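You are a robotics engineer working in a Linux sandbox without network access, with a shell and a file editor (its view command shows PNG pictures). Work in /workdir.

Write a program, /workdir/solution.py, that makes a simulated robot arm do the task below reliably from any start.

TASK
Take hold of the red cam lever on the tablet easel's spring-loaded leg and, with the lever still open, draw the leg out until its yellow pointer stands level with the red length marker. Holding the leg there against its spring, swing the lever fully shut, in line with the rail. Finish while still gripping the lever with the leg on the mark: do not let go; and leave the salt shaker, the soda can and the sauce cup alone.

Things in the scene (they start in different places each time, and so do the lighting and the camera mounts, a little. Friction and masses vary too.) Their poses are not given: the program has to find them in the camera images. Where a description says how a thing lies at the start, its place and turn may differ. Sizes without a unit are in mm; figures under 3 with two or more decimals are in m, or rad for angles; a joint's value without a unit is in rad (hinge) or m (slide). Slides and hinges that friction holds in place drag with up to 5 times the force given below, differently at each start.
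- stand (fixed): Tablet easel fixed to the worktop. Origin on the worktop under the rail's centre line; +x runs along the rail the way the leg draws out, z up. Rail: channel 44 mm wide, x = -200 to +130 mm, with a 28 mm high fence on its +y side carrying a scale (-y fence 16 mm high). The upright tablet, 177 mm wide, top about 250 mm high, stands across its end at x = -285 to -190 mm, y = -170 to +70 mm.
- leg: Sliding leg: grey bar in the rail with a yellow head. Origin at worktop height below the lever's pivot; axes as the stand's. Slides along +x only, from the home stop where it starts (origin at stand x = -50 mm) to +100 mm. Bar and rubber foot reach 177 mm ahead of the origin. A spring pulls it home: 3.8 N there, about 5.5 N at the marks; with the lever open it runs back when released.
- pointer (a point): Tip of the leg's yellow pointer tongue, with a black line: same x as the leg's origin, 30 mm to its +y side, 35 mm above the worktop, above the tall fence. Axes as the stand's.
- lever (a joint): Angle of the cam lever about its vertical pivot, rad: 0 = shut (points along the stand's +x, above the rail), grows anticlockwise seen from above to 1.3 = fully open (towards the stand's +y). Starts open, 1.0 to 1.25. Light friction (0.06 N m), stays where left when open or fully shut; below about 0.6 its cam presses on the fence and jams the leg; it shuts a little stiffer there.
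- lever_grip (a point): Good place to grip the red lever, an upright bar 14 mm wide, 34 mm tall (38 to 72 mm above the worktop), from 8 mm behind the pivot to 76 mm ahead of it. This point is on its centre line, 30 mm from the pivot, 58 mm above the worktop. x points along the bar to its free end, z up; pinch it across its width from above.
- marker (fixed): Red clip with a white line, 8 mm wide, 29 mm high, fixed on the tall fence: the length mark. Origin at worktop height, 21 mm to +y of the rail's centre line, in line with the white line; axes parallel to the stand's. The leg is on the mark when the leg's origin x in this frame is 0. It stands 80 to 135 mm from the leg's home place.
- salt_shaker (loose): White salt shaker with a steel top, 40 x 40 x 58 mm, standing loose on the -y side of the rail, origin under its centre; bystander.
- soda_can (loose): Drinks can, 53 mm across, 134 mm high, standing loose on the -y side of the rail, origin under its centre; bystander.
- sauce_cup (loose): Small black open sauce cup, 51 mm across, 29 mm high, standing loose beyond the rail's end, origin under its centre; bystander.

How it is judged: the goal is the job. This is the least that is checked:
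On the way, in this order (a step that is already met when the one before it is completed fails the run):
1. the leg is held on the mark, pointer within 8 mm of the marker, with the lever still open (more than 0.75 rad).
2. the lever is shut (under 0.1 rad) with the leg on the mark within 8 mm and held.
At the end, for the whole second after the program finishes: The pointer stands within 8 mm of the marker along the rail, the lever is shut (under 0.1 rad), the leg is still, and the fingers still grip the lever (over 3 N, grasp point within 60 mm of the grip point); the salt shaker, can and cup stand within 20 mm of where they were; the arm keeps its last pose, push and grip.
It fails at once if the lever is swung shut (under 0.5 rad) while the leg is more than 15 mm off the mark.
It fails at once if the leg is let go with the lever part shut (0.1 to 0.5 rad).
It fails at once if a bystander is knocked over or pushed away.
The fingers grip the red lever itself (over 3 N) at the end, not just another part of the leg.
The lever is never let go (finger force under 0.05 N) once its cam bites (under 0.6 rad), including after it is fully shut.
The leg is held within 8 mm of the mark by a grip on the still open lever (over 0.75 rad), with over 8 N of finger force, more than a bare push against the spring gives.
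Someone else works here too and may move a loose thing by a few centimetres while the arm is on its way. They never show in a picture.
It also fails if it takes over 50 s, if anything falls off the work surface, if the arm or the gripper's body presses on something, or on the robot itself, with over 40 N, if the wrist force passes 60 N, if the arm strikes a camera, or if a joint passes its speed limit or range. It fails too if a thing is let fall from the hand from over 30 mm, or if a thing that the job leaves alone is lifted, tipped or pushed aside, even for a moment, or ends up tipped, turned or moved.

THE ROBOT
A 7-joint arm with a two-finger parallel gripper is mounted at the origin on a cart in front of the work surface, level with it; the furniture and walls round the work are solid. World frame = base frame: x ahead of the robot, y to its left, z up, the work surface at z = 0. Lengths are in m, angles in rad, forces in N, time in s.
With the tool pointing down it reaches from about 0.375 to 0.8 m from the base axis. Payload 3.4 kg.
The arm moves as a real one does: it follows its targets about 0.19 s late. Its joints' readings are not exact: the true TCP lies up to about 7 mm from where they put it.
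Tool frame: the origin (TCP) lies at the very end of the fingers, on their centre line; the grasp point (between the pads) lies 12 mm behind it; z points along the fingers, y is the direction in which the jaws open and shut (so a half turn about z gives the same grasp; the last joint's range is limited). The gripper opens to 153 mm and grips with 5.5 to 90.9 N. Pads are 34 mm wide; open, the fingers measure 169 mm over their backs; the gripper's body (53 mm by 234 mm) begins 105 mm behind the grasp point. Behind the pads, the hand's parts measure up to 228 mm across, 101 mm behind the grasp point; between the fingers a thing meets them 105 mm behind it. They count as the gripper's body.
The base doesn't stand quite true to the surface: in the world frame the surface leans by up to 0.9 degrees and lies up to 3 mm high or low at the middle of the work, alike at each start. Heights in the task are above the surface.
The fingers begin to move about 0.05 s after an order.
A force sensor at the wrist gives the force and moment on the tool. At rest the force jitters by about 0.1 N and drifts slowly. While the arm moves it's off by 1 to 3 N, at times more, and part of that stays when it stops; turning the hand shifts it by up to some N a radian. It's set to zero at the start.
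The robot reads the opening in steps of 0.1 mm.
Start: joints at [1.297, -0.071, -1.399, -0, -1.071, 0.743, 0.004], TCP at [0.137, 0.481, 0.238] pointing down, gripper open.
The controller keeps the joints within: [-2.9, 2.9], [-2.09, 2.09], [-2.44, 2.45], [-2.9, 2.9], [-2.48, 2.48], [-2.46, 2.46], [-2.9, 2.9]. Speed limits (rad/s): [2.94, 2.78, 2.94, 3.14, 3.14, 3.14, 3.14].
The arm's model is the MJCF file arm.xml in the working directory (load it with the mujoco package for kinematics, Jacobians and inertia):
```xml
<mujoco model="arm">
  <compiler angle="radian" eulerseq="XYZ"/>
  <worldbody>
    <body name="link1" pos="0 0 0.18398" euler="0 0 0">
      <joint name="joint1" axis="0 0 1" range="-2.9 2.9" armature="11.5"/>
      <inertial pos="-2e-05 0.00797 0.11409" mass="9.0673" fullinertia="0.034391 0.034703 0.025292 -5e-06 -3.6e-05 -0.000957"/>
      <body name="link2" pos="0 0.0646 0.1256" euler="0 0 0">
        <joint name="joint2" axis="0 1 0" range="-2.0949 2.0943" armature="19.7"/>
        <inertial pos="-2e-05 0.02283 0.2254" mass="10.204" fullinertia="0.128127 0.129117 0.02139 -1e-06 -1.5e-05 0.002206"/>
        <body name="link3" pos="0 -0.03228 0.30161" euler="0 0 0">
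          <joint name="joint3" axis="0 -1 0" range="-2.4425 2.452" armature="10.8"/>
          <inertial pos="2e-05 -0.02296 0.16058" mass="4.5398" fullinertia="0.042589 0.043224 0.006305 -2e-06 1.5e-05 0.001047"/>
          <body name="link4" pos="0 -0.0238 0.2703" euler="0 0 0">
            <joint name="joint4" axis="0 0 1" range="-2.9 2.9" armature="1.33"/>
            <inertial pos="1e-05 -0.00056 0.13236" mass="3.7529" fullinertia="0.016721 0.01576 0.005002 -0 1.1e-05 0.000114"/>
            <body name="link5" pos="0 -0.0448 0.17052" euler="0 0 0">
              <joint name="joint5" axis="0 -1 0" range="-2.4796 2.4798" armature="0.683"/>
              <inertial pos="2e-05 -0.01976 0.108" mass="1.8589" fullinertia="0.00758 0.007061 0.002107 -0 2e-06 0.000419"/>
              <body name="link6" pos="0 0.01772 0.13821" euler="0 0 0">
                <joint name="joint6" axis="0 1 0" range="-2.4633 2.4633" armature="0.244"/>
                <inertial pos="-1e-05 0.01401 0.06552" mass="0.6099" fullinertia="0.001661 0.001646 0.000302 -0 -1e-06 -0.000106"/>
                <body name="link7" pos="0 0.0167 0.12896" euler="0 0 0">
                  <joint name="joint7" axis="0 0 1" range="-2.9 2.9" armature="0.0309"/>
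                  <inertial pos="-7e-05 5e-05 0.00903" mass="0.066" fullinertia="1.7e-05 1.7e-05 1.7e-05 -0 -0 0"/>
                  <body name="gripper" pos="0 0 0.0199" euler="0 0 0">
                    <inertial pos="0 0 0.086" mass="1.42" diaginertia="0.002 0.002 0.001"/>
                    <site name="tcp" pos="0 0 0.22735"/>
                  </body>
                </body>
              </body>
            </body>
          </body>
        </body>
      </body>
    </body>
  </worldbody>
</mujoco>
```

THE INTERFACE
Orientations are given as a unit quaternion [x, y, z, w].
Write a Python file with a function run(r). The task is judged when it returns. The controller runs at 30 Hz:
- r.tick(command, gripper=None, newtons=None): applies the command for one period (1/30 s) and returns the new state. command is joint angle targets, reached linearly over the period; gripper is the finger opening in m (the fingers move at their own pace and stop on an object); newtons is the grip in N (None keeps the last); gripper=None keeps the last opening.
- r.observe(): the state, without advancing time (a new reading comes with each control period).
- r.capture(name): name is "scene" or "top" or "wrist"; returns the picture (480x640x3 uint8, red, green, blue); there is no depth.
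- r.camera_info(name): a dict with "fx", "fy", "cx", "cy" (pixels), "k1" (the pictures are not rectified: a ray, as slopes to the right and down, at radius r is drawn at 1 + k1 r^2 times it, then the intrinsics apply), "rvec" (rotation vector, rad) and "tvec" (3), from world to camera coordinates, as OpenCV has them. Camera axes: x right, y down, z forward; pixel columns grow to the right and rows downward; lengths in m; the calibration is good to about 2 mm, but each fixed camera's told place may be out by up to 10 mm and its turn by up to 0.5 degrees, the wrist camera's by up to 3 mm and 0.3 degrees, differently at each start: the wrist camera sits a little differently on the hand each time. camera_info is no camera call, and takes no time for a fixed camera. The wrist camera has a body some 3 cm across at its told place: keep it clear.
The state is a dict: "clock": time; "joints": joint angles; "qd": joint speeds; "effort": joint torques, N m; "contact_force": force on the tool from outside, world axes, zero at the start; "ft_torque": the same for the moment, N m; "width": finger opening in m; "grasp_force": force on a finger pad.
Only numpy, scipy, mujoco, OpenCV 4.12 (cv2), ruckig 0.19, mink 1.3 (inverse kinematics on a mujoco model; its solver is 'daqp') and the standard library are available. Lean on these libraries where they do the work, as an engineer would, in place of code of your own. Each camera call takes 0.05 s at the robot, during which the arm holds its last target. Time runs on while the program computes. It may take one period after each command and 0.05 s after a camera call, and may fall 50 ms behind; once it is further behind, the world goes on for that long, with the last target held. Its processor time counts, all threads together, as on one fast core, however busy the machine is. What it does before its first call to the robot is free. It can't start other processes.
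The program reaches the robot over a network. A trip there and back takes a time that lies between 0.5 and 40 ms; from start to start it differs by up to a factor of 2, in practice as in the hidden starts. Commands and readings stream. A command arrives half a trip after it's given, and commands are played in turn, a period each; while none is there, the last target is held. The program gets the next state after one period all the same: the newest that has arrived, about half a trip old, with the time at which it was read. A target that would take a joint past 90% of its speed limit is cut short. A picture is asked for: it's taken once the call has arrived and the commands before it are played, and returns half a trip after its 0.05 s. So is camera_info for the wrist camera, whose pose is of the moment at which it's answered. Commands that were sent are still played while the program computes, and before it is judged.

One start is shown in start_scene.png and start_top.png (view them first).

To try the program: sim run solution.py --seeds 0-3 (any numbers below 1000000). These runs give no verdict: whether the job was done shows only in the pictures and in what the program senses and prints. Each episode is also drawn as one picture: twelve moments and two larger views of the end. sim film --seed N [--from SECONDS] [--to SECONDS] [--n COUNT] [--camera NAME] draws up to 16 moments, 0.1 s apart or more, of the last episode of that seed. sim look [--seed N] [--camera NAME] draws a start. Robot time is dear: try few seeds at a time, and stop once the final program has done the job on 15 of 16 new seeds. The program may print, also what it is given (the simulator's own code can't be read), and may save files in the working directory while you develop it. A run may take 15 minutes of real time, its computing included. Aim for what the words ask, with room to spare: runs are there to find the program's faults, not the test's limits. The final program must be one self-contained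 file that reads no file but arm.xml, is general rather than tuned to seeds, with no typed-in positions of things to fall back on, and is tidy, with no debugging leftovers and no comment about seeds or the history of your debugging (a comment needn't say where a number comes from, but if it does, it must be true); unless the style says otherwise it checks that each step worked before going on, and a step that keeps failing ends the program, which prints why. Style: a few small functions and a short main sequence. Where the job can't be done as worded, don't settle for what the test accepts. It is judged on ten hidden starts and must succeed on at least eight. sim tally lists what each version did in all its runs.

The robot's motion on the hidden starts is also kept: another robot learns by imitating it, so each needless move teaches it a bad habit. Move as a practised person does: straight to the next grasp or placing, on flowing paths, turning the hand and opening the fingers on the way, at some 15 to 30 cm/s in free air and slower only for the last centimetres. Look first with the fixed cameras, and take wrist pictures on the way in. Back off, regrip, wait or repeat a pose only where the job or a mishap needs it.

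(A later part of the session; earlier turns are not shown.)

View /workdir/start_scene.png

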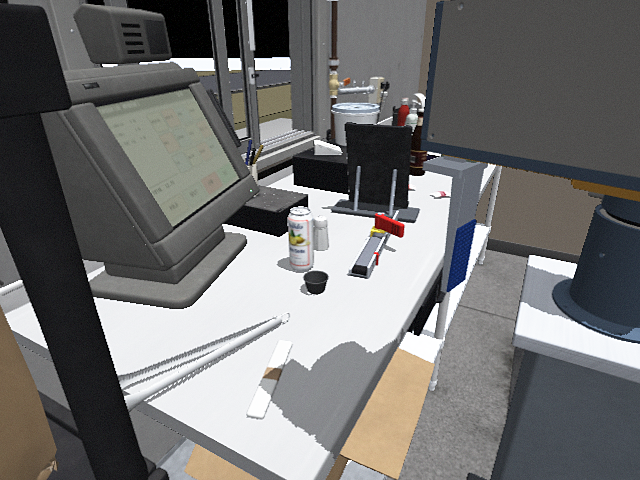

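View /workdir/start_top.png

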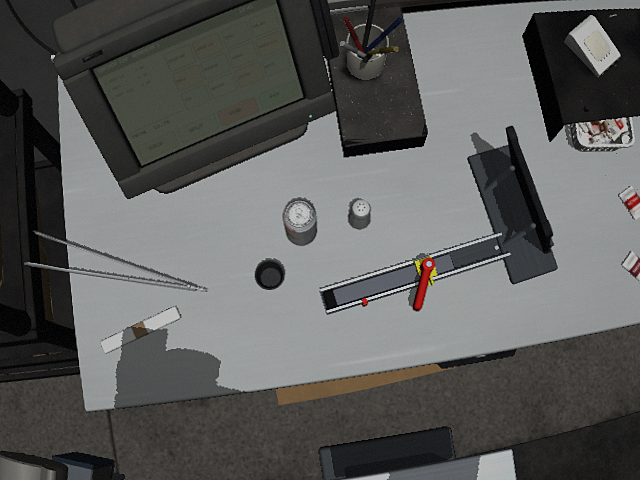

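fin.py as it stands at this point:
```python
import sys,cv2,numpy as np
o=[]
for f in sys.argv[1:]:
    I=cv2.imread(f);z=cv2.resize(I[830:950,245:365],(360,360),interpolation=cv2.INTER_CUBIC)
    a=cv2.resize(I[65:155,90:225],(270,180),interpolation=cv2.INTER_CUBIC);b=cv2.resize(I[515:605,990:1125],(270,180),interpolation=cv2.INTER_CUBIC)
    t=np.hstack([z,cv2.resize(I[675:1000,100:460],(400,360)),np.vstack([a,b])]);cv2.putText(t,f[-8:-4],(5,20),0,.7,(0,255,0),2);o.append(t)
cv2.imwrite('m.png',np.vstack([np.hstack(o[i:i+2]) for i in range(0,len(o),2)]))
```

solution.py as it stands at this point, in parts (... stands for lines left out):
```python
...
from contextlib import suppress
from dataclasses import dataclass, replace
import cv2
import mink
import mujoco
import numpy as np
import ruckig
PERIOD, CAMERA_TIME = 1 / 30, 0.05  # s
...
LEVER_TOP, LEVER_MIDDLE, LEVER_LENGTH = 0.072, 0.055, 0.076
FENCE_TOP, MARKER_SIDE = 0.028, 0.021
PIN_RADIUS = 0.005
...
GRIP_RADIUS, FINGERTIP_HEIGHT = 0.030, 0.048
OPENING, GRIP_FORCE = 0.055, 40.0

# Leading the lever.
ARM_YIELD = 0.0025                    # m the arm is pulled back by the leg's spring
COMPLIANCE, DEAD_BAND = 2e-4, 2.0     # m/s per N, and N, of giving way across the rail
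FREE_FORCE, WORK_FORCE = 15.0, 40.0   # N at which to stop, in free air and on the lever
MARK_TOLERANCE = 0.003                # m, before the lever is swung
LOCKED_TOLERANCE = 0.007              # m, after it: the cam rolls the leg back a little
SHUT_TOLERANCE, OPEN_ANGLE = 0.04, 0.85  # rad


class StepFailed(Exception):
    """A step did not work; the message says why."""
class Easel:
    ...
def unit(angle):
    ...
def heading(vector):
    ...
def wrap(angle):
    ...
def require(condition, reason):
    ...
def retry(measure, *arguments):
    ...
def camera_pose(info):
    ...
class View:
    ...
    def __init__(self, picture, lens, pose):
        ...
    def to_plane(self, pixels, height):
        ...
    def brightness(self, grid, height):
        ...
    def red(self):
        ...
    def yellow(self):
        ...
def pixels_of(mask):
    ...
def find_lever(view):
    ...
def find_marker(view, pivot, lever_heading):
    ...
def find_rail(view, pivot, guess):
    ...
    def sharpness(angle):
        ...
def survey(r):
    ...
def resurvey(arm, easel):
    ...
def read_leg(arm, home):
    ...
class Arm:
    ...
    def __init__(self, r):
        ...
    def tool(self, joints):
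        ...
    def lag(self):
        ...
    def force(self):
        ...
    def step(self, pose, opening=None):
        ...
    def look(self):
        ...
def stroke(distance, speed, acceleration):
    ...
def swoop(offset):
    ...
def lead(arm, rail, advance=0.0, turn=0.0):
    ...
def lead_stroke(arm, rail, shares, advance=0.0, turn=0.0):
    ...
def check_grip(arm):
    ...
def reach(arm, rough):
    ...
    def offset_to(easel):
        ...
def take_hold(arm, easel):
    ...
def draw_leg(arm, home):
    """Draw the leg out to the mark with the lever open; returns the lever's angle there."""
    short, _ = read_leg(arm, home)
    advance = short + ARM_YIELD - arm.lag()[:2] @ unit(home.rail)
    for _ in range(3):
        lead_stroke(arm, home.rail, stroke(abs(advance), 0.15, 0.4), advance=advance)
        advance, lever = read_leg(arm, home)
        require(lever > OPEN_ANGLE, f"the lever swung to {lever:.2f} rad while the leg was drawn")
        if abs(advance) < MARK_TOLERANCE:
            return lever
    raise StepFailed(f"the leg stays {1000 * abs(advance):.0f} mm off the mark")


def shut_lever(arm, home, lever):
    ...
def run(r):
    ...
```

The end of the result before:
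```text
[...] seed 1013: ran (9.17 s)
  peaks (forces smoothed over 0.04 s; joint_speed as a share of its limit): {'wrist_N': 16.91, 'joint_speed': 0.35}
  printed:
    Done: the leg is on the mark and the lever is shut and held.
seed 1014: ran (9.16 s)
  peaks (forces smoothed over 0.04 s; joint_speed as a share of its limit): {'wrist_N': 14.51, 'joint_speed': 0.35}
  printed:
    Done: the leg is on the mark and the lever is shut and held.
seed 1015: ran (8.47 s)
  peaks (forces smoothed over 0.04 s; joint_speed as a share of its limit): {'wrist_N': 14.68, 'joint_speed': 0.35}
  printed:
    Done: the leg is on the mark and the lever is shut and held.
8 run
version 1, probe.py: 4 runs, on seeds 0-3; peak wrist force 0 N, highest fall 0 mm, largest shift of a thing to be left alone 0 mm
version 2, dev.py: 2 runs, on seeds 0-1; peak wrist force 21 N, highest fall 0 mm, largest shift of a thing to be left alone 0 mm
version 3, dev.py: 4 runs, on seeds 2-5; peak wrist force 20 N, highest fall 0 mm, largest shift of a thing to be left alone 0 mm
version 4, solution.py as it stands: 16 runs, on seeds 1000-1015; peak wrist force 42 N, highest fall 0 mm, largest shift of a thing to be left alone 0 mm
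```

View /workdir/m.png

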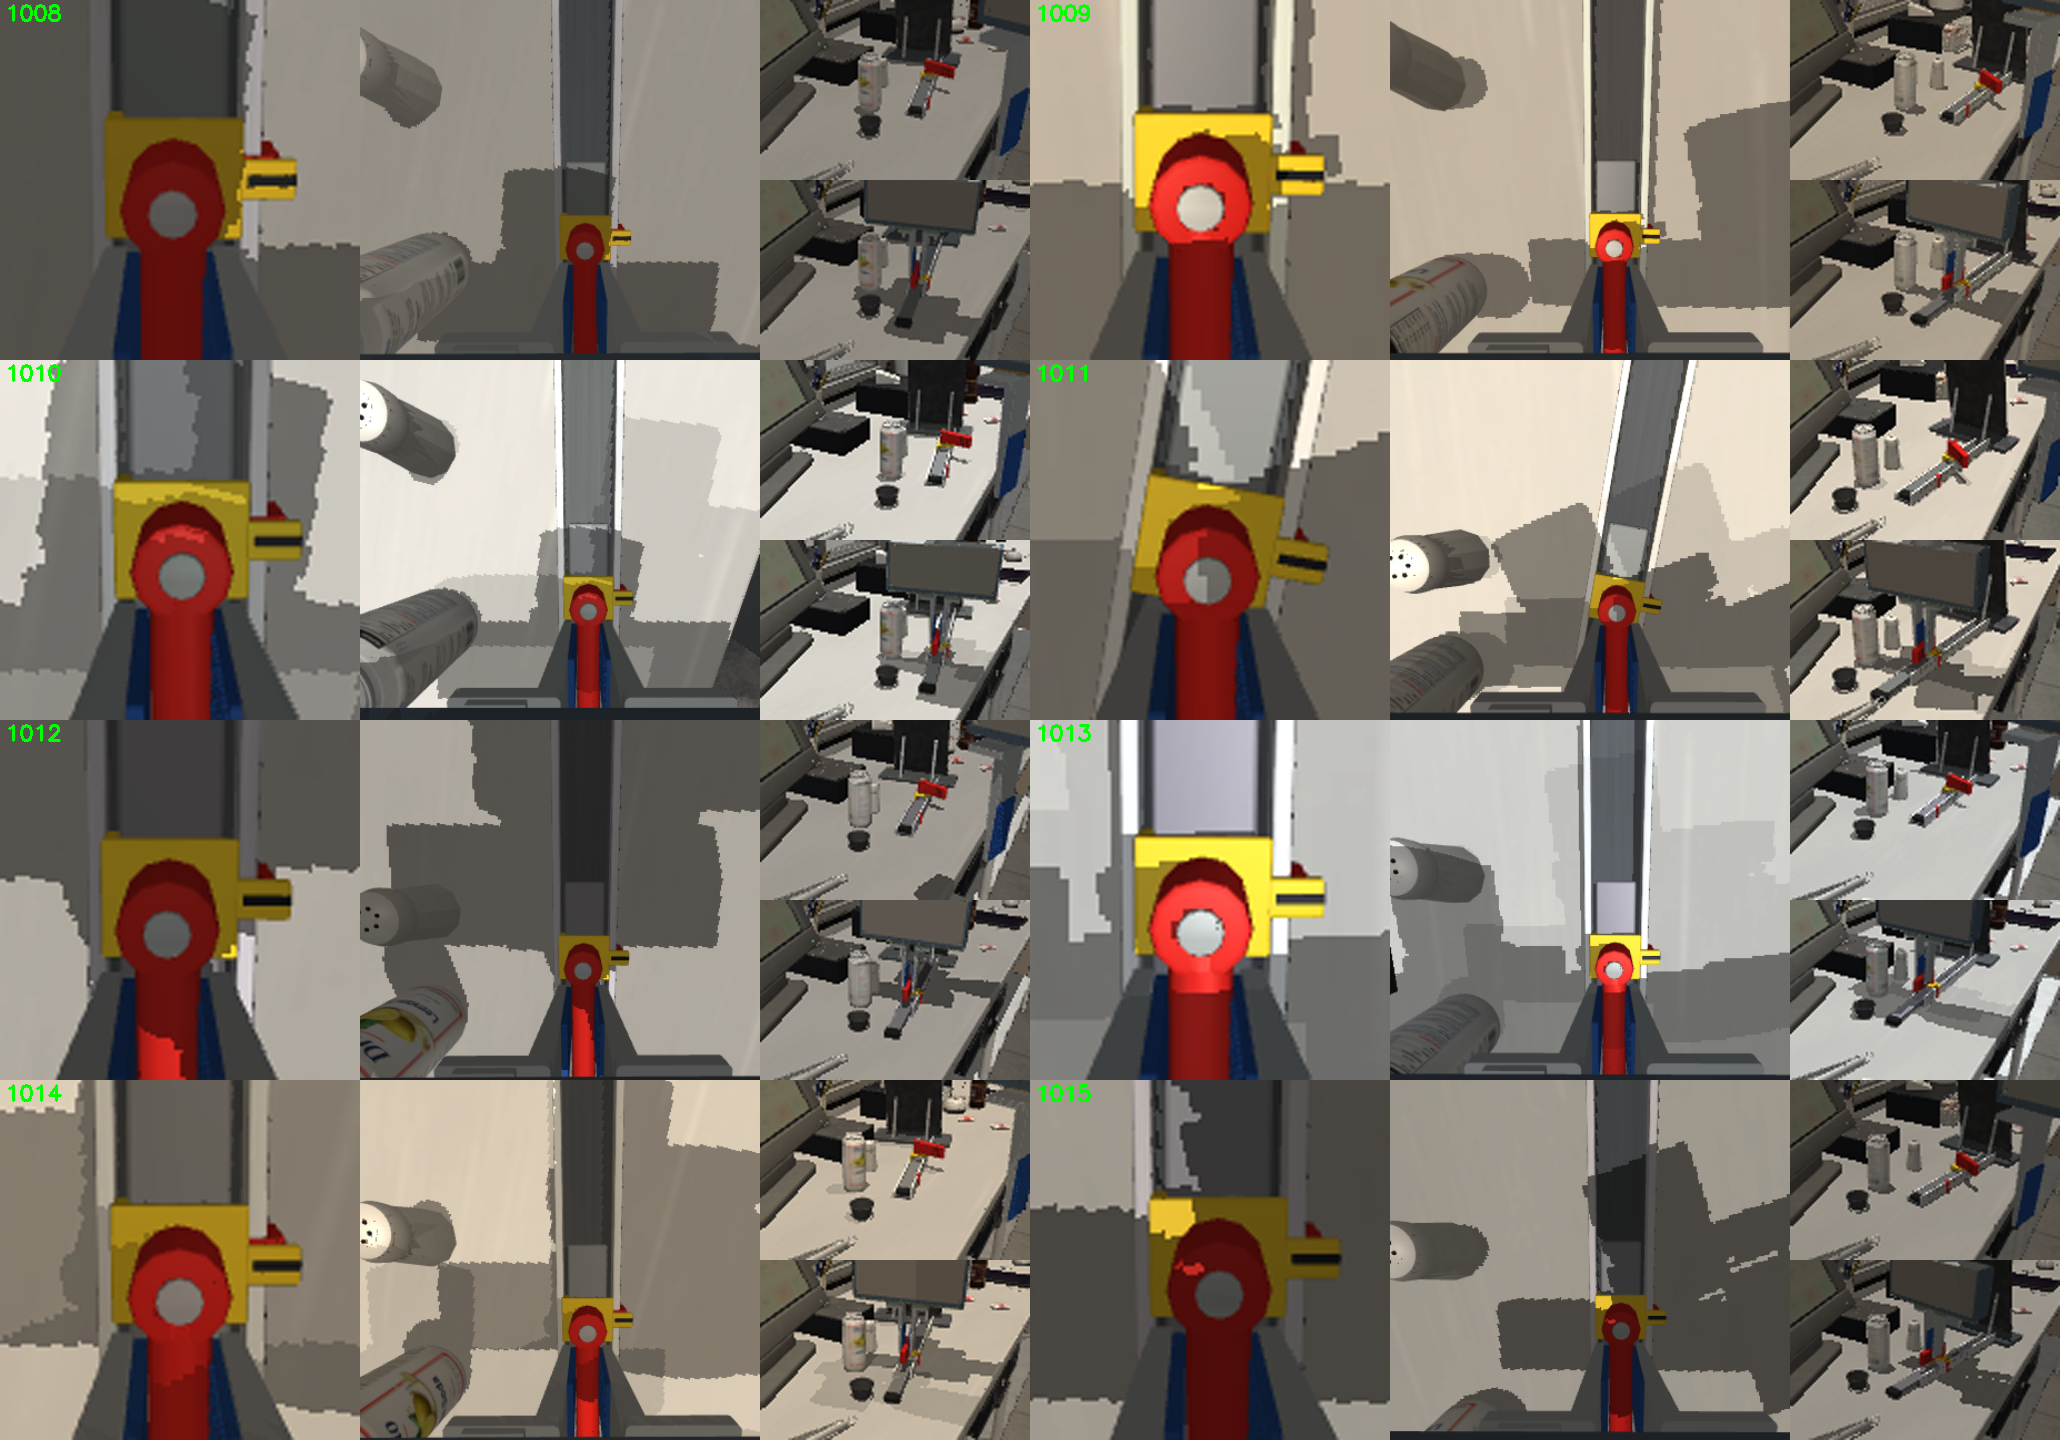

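```bash
cd /workdir; mv data/r_* old; cat solution.py harness.txt > dev.py; cp pics/film_*_1011.png f1011.png; sim run dev.py --seeds 1011; python - <<'E'
import pickle,glob
from solution import *
np.set_printoptions(precision=2,suppress=True,linewidth=170)
T,P,I=pickle.load(open(glob.glob('data/r_*')[0],'rb'))
class R:
    def observe(s):return I['wrist'][1]
    def camera_info(s,n):return I[n][0]
a=Arm(R())
def pose(q):
    t=a.tool(q);return np.r_[t.translation()*1000,heading(t.rotation().as_matrix()[:,0])]
for q,g,s in T[-56::2]:print('%.2f'%s['clock'],pose(q),pose(s['joints']),s['contact_force'],s['ft_torque'],'%.1f %.0f'%(s['width']*1e3,s['grasp_force']))
cv2.imwrite('m.png',cv2.resize(np.hstack([P[0][1],P[-1][1]])[...,::-1],None,fx=1.6,fy=1.6,interpolation=cv2.INTER_CUBIC))
E
```

View /workdir/f1011.png

View /workdir/m.png

```text
seed 1011: ran (8.92 s)
  peaks (forces smoothed over 0.04 s; joint_speed as a share of its limit): {'wrist_N': 41.56, 'joint_speed': 0.34}
  printed:
    moving-vs-rest [ 0.1 -2.2] -0.009 -0.011 travel 85.7
    short 85.8 lever 0.983 F [-1.  0.  7.] grip 40
    short 4.9 lever 0.981 F [  1. -24.   7.] grip 40
    short 3.1 lever 0.977 F [  0. -32.   5.] grip 40
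    short 2.0 lever 0.977 F [ -1. -37.   4.] grip 40
    Stopped: the easel resists with 40 N.
    data/r_64019.pkl
seed 1011 drawn, picture: /workdir/pics/film_27_1011.png
1 run
5.53 [459.21 174.23  49.82   2.35] [457.42 164.08  48.98   2.35] [  0.22 -32.03   5.54] [-7.68 -0.31 -0.5 ] 13.9 40
5.60 [459.27 174.21  49.88   2.35] [457.53 164.57  48.97   2.35] [ -0.21 -30.42   4.97] [-7.19 -0.17 -0.57] 13.9 40
5.67 [459.34 174.2   49.93   2.35] [457.58 164.75  49.01   2.35] [  0.04 -32.     5.65] [-7.59 -0.28 -0.55] 13.9 40
5.82 [459.4  174.2   49.98   2.35] [457.62 164.79  49.     2.35] [ -0.11 -31.95   4.65] [-7.58 -0.27 -0.52] 13.9 40
5.88 [459.53 174.5   50.03   2.35] [457.6  164.8   49.01   2.35] [ -0.17 -32.02   4.51] [-7.58 -0.27 -0.5 ] 13.9 40
5.95 [459.78 175.4   50.07   2.35] [457.6  164.81  49.01   2.35] [ -0.19 -32.14   4.23] [-7.59 -0.26 -0.51] 13.9 40
6.02 [460.06 176.44  50.12   2.35] [457.6  164.81  48.98   2.35] [ -0.06 -32.77   3.77] [-7.76 -0.24 -0.53] 13.9 40
6.08 [460.25 177.05  50.16   2.35] [457.62 164.93  49.     2.35] [ -0.07 -34.76   4.18] [-8.21 -0.3  -0.56] 13.9 40
6.15 [460.34 177.14  50.2    2.35] [457.64 165.04  49.01   2.35] [ -0.17 -36.81   4.1 ] [-8.69 -0.29 -0.6 ] 13.9 40
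6.22 [460.42 177.12  50.24   2.35] [457.78 165.38  49.     2.35] [ -2.04 -33.21   4.69] [-7.73  0.17 -0.67] 13.9 40
6.28 [460.47 177.11  50.28   2.35] [457.86 165.78  48.99   2.35] [ -0.6  -36.8    3.78] [-8.66 -0.23 -0.7 ] 13.9 40
6.35 [460.54 177.1   50.32   2.35] [457.87 165.9   49.     2.35] [ -0.68 -37.51   4.54] [-8.77 -0.22 -0.67] 13.9 40
6.49 [460.61 177.08  50.37   2.35] [457.9  165.93  49.     2.35] [ -0.91 -37.69   3.99] [-8.78 -0.21 -0.66] 13.9 40
6.56 [460.72 177.11  50.41   2.35] [457.88 165.94  49.     2.35] [ -0.93 -37.67   3.78] [-8.77 -0.2  -0.65] 13.9 40
6.62 [460.95 177.25  50.45   2.34] [457.9  165.94  49.     2.35] [ -0.95 -37.55   3.43] [-8.73 -0.19 -0.62] 13.9 40
6.69 [461.37 177.59  50.48   2.33] [457.94 165.95  49.01   2.34] [ -1.3  -37.15   3.29] [-8.61 -0.13 -0.61] 13.9 40
6.76 [462.04 178.13  50.51   2.3 ] [457.99 166.04  48.96   2.34] [ -1.47 -36.35   3.04] [-8.46 -0.08 -0.6 ] 13.9 40
6.83 [462.97 178.87  50.54   2.26] [458.23 166.22  48.97   2.33] [ -1.57 -36.14   2.93] [-8.42 -0.07 -0.59] 13.9 40
6.89 [464.19 179.78  50.57   2.21] [458.62 166.57  48.99   2.31] [ -1.56 -36.1    2.44] [-8.39 -0.04 -0.57] 13.9 40
6.96 [465.73 180.8   50.59   2.15] [459.21 167.05  49.01   2.28] [ -1.63 -36.3    1.85] [-8.42  0.   -0.55] 13.9 40
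7.03 [467.52 181.85  50.61   2.08] [460.01 167.68  49.     2.24] [ -1.83 -36.09   1.84] [-8.45  0.05 -0.52] 13.9 40
7.09 [469.5  182.83  50.63   2.01] [461.07 168.47  48.97   2.2 ] [ -2.51 -36.46   2.19] [-8.51  0.1  -0.5 ] 13.9 40
7.16 [471.56 183.68  50.65   1.94] [462.35 169.33  48.97   2.14] [ -2.81 -36.66   2.24] [-8.6   0.21 -0.45] 13.9 40
7.22 [473.67 184.38  50.67   1.86] [463.82 170.17  48.93   2.08] [ -2.89 -36.14   3.18] [-8.67  0.33 -0.39] 13.9 40
7.29 [475.83 184.92  50.7    1.79] [465.47 170.99  48.92   2.01] [ -3.68 -35.84   3.14] [-8.74  0.45 -0.36] 13.9 40
7.36 [478.02 185.32  50.73   1.72] [467.32 171.76  48.93   1.94] [ -2.69 -37.2    2.96] [-9.08  0.45 -0.24] 13.9 40
7.42 [480.21 185.54  50.75   1.65] [469.21 172.33  48.89   1.87] [ -2.27 -38.26   3.32] [-9.38  0.47 -0.11] 13.9 40
7.49 [482.31 185.62  50.78   1.58] [471.2  172.85  48.86   1.8 ] [ -1.98 -39.92   2.75] [-9.63  0.51  0.02] 13.9 40
```

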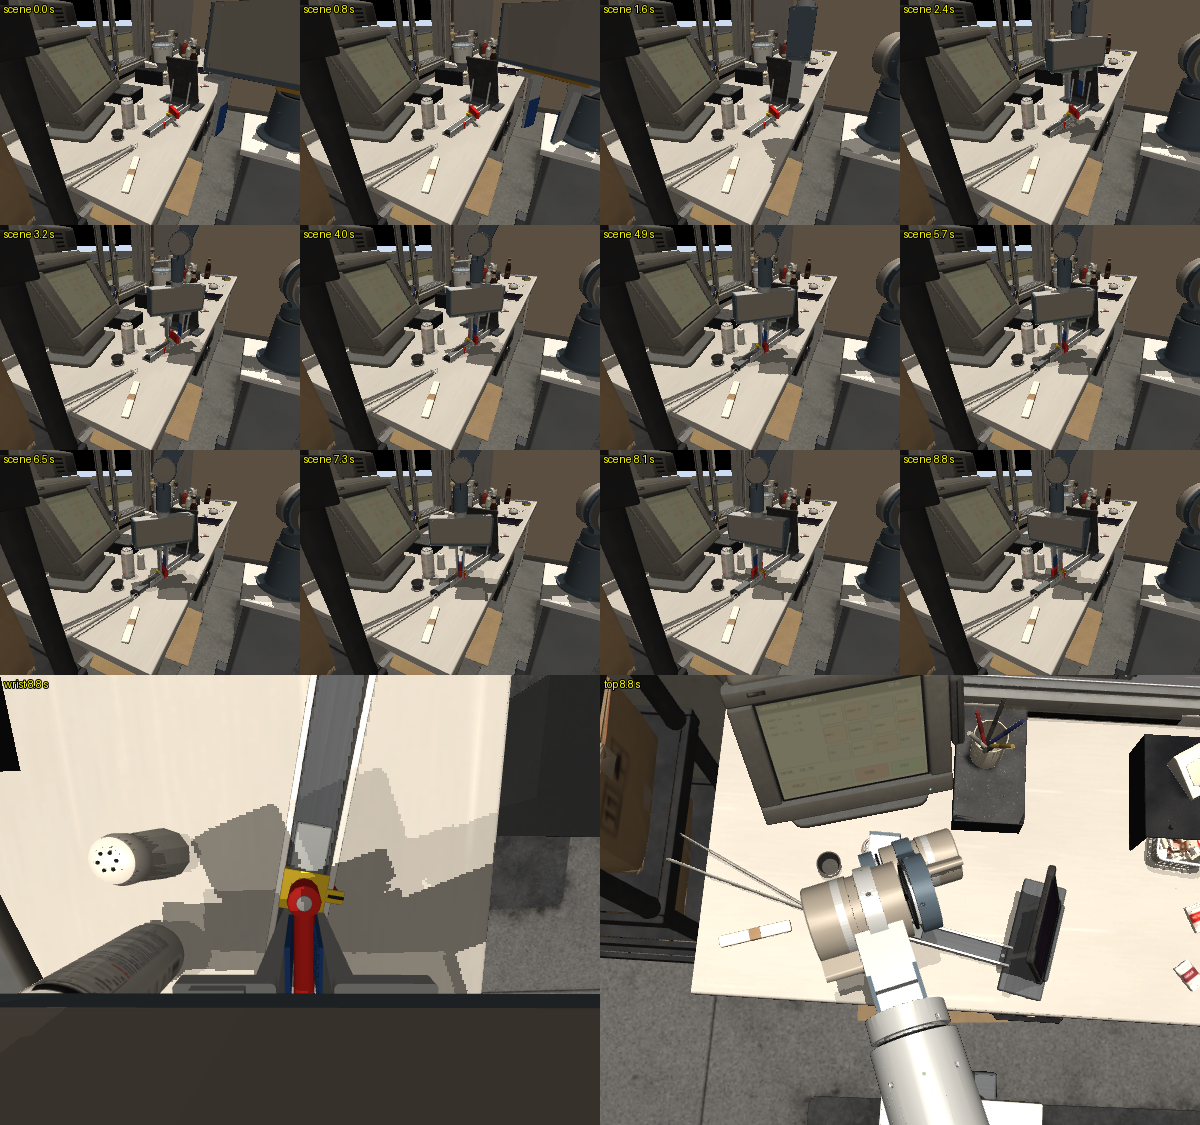

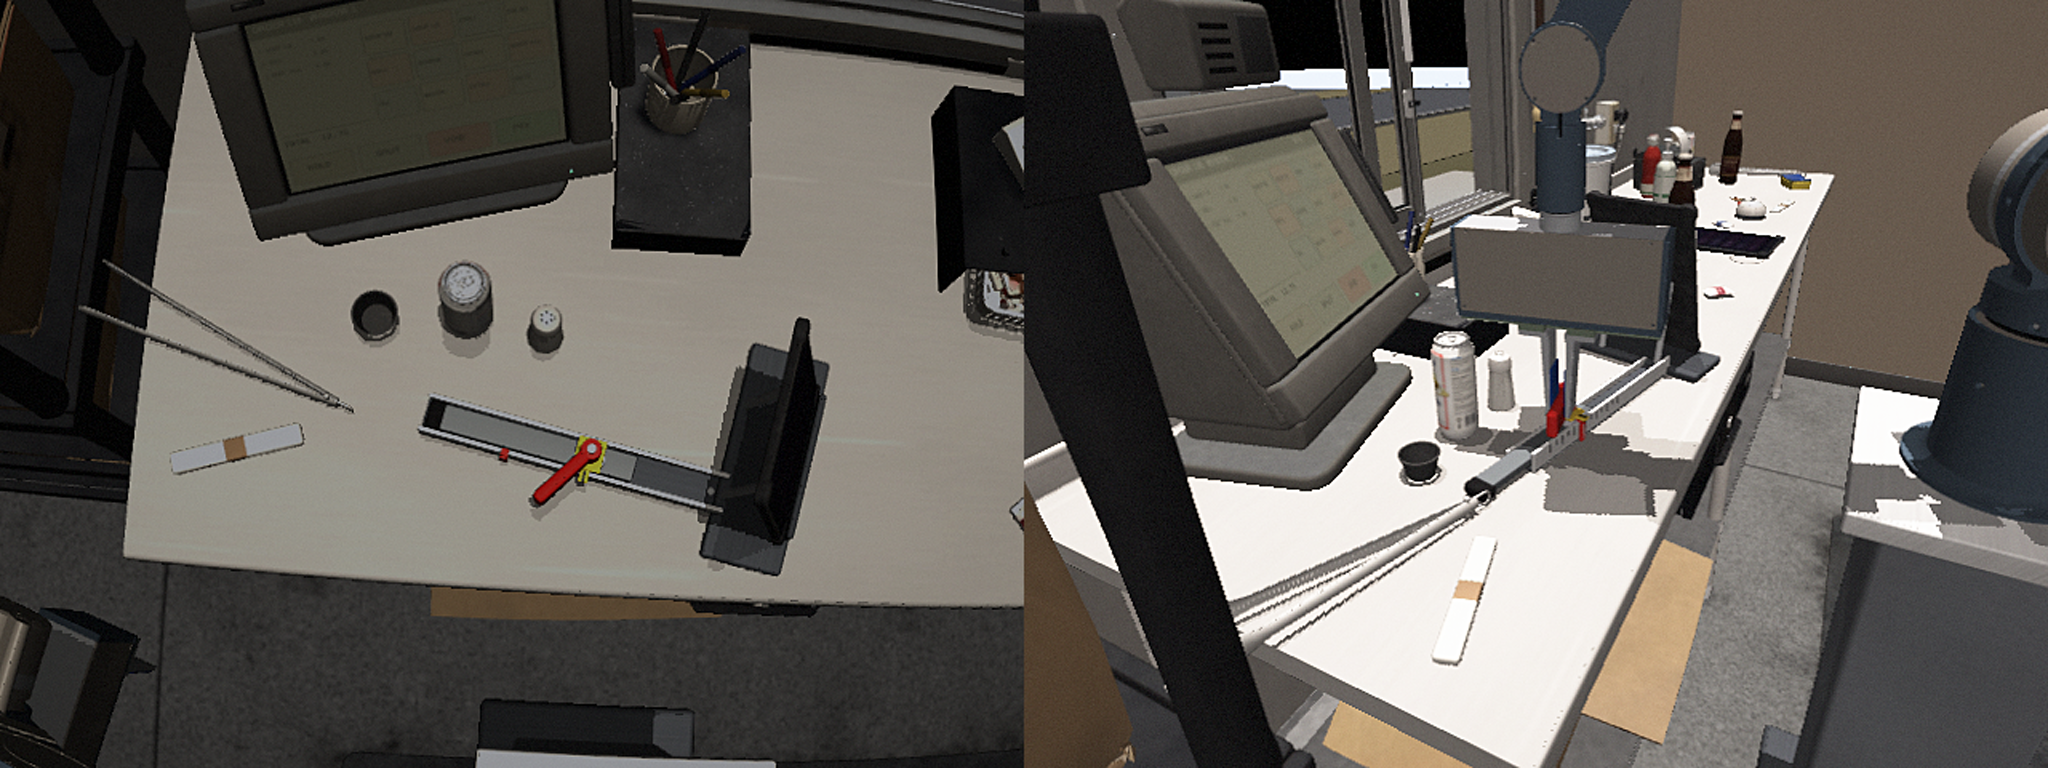

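```bash
cd /workdir; python - <<'E'
s=open('solution.py').read()
s=s.replace("MARK_TOLERANCE = 0.003 ","BLOCKED_FORCE = 15.0                  # N along the rail, well over the spring's pull\nMARK_TOLERANCE = 0.003 ")
s=s.replace('''            return lever
''','''            return lever
        require(abs(arm.force()[:2] @ unit(home.rail)) < BLOCKED_FORCE,
                f"something blocks the leg {1000 * abs(advance):.0f} mm from the mark")
''')
open('solution.py','w').write(s)
E
sim run solution.py --seeds 1011 | grep -v drawn; sim run solution.py --seeds 2000-2007 | grep -v -e drawn -e printed; python fin.py pics/film_*_200[0-7].png
```

View /workdir/m.png

```text
seed 1011: ran (6.34 s)
  peaks (forces smoothed over 0.04 s; joint_speed as a share of its limit): {'wrist_N': 24.23, 'joint_speed': 0.23}
  printed:
    Stopped: something blocks the leg 5 mm from the mark.
1 run
seed 2000: ran (5.03 s)
  peaks (forces smoothed over 0.04 s; joint_speed as a share of its limit): {'wrist_N': 8.04, 'joint_speed': 0.26}
    Stopped: the lever is not to be seen.
seed 2001: ran (8.88 s)
  peaks (forces smoothed over 0.04 s; joint_speed as a share of its limit): {'wrist_N': 17.48, 'joint_speed': 0.36}
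    Done: the leg is on the mark and the lever is shut and held.
seed 2002: ran (4.56 s)
  peaks (forces smoothed over 0.04 s; joint_speed as a share of its limit): {'wrist_N': 60.18, 'joint_speed': 0.23}
    Stopped: the easel resists with 45 N.
seed 2003: ran (8.94 s)
  peaks (forces smoothed over 0.04 s; joint_speed as a share of its limit): {'wrist_N': 19.97, 'joint_speed': 0.36}
    Done: the leg is on the mark and the lever is shut and held.
seed 2004: ran (8.69 s)
  peaks (forces smoothed over 0.04 s; joint_speed as a share of its limit): {'wrist_N': 16.16, 'joint_speed': 0.35}
    Done: the leg is on the mark and the lever is shut and held.
seed 2005: ran (8.54 s)
  peaks (forces smoothed over 0.04 s; joint_speed as a share of its limit): {'wrist_N': 15.38, 'joint_speed': 0.35}
    Done: the leg is on the mark and the lever is shut and held.
seed 2006: ran (8.72 s)
  peaks (forces smoothed over 0.04 s; joint_speed as a share of its limit): {'wrist_N': 18.44, 'joint_speed': 0.34}
    Done: the leg is on the mark and the lever is shut and held.
seed 2007: ran (8.62 s)
  peaks (forces smoothed over 0.04 s; joint_speed as a share of its limit): {'wrist_N': 18.21, 'joint_speed': 0.35}
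    Done: the leg is on the mark and the lever is shut and held.
8 run
```

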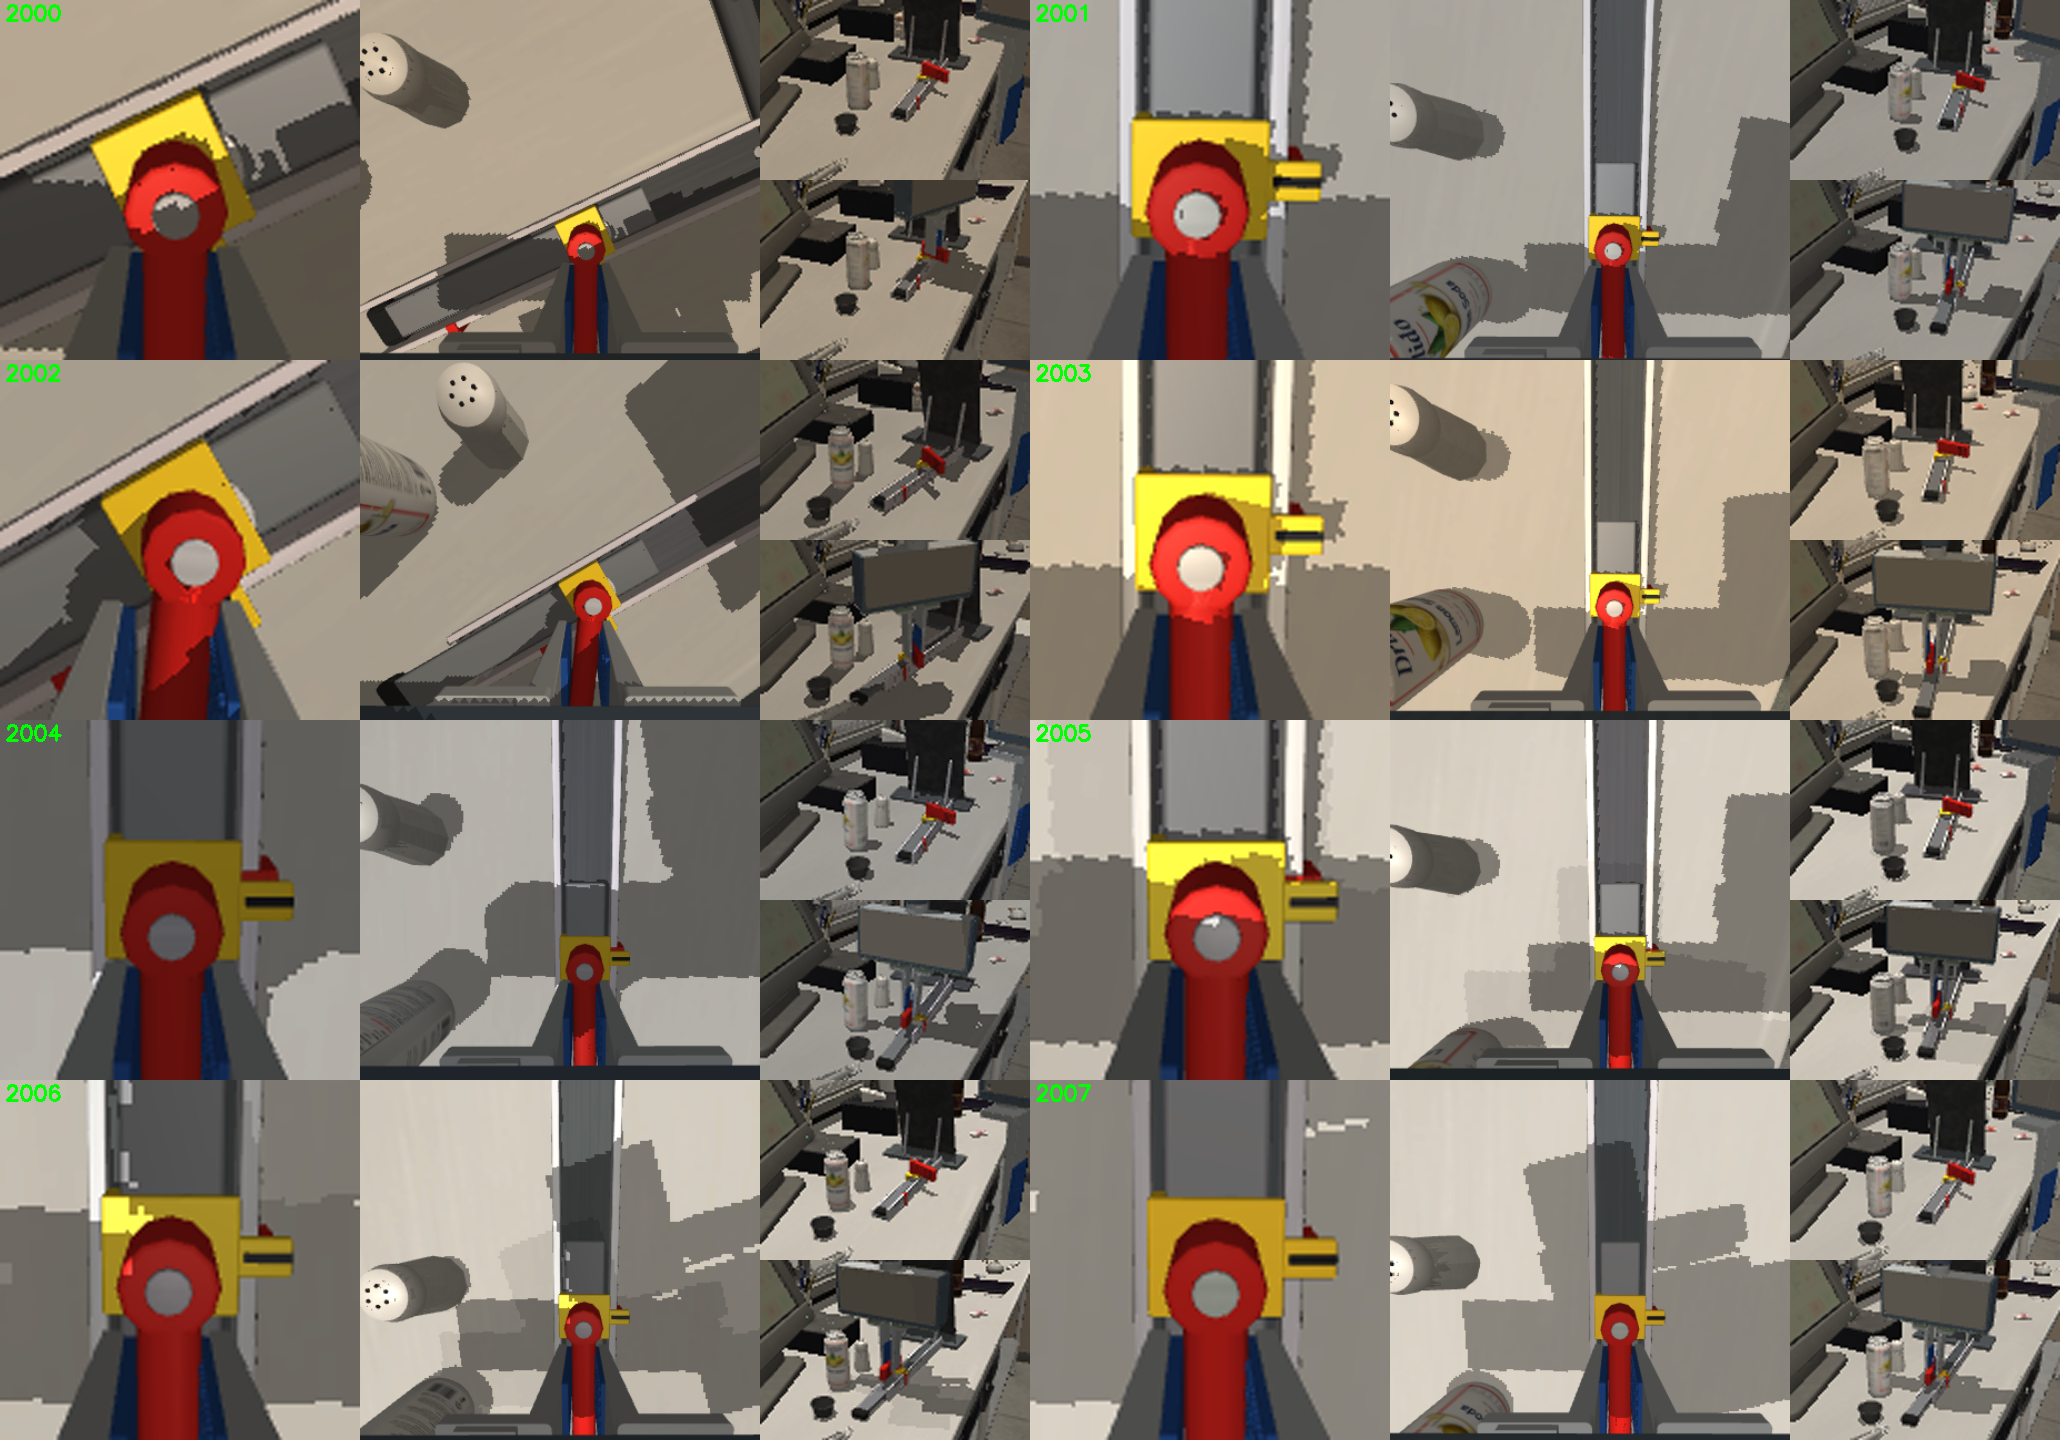

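```bash
cd /workdir; mv data/r_* old; cp pics/film_*_2002.png f2002.png; sed -i "s/        s.capture('scene'); s.camera_info('scene')/        try: s.capture('scene'); s.camera_info('scene')\n        except BaseException: pass/" harness.txt; cat solution.py harness.txt > dev.py; sim run dev.py --seeds 2000; sim film --seed 2002 --from 3.7 --to 4.6 --n 9; sim look --seed 2002 --camera top; ls data
```

View /workdir/f2002.png

```text
seed 2000: ran (5.09 s)
  peaks (forces smoothed over 0.04 s; joint_speed as a share of its limit): {'wrist_N': 8.04, 'joint_speed': 0.26}
  printed:
    Stopped: the lever is not to be seen.
    data/r_71811.pkl
seed 2000 drawn, picture: /workdir/pics/film_37_2000.png
1 run
picture: /workdir/pics/part_0_2002.png
picture: /workdir/pics/look_49.png
p_25634.pkl
p_379.pkl
p_48241.pkl
p_62268.pkl
r_71811.pkl
```

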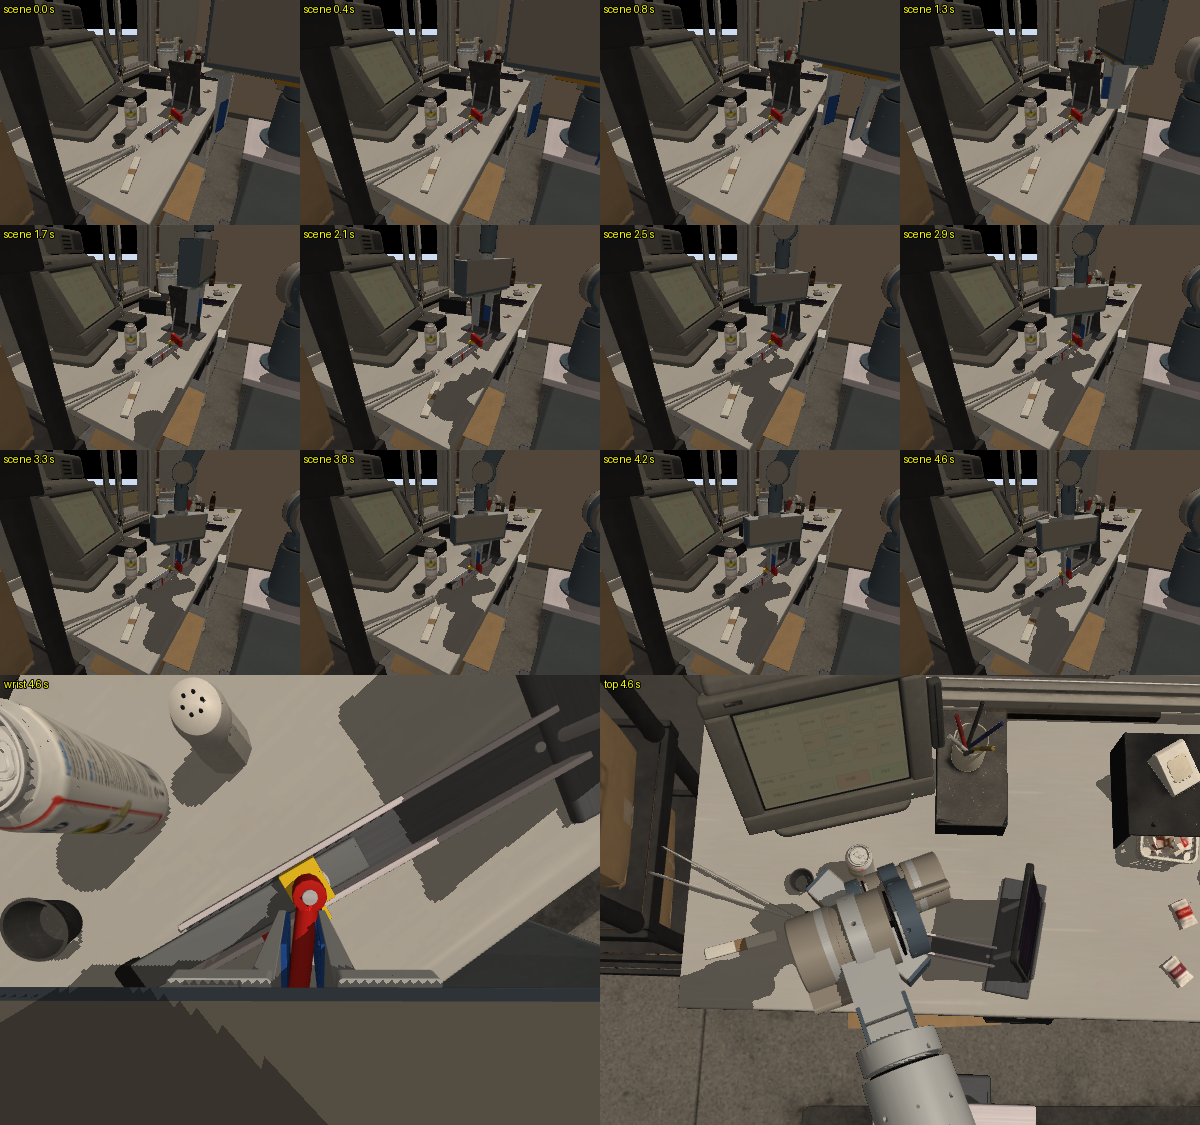

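```bash
cd /workdir; python - <<'E'
import pickle,glob
from solution import *
T,P,I=pickle.load(open('data/r_71811.pkl','rb'))
print([(p[0],p[4]) for p in P])
class R:
    def observe(s):return I['wrist'][1]
    def camera_info(s,n):return I[n][0]
a=Arm(R());o=[]
for n,p,s0,s1,k in P[2:4]:
    v=View(p,a.lens,a.tool(s0['joints'])@a.camera_mount)
    m=np.dstack([v.red()*0,v.yellow()*255,v.red()*255]).astype(np.uint8)
    o+=[cv2.resize(x[180:360,260:380],None,fx=4,fy=4,interpolation=0) for x in (p[...,::-1],m)]
    print(p[250:345:8,316])
t=cv2.resize(cv2.imread('pics/look_49.png')[130:340,0:480],None,fx=4,fy=4,interpolation=cv2.INTER_CUBIC)
cv2.imwrite('m.png',np.vstack([np.hstack(o),t]))
E
```

View /workdir/m.png

```text
[('top', 0), ('wrist', 72), ('wrist', 101), ('wrist', 101), ('wrist', 101), ('scene', 101)]
[[108  58  46]
 [107  52  42]
 [104  47  38]
 [102  41  33]
 [100  38  32]
 [100  33  29]
 [101  33  31]
 [ 99  30  27]
 [ 98  27  25]
 [ 98  26  23]
 [ 99  27  24]
 [ 97  22  18]]
[[110  59  46]
 [106  52  42]
 [103  45  36]
 [100  39  32]
 [100  35  29]
 [ 99  32  28]
 [ 99  31  27]
 [ 99  29  26]
 [ 98  27  24]
 [ 98  27  24]
 [ 97  24  22]
 [ 97  22  19]]
```

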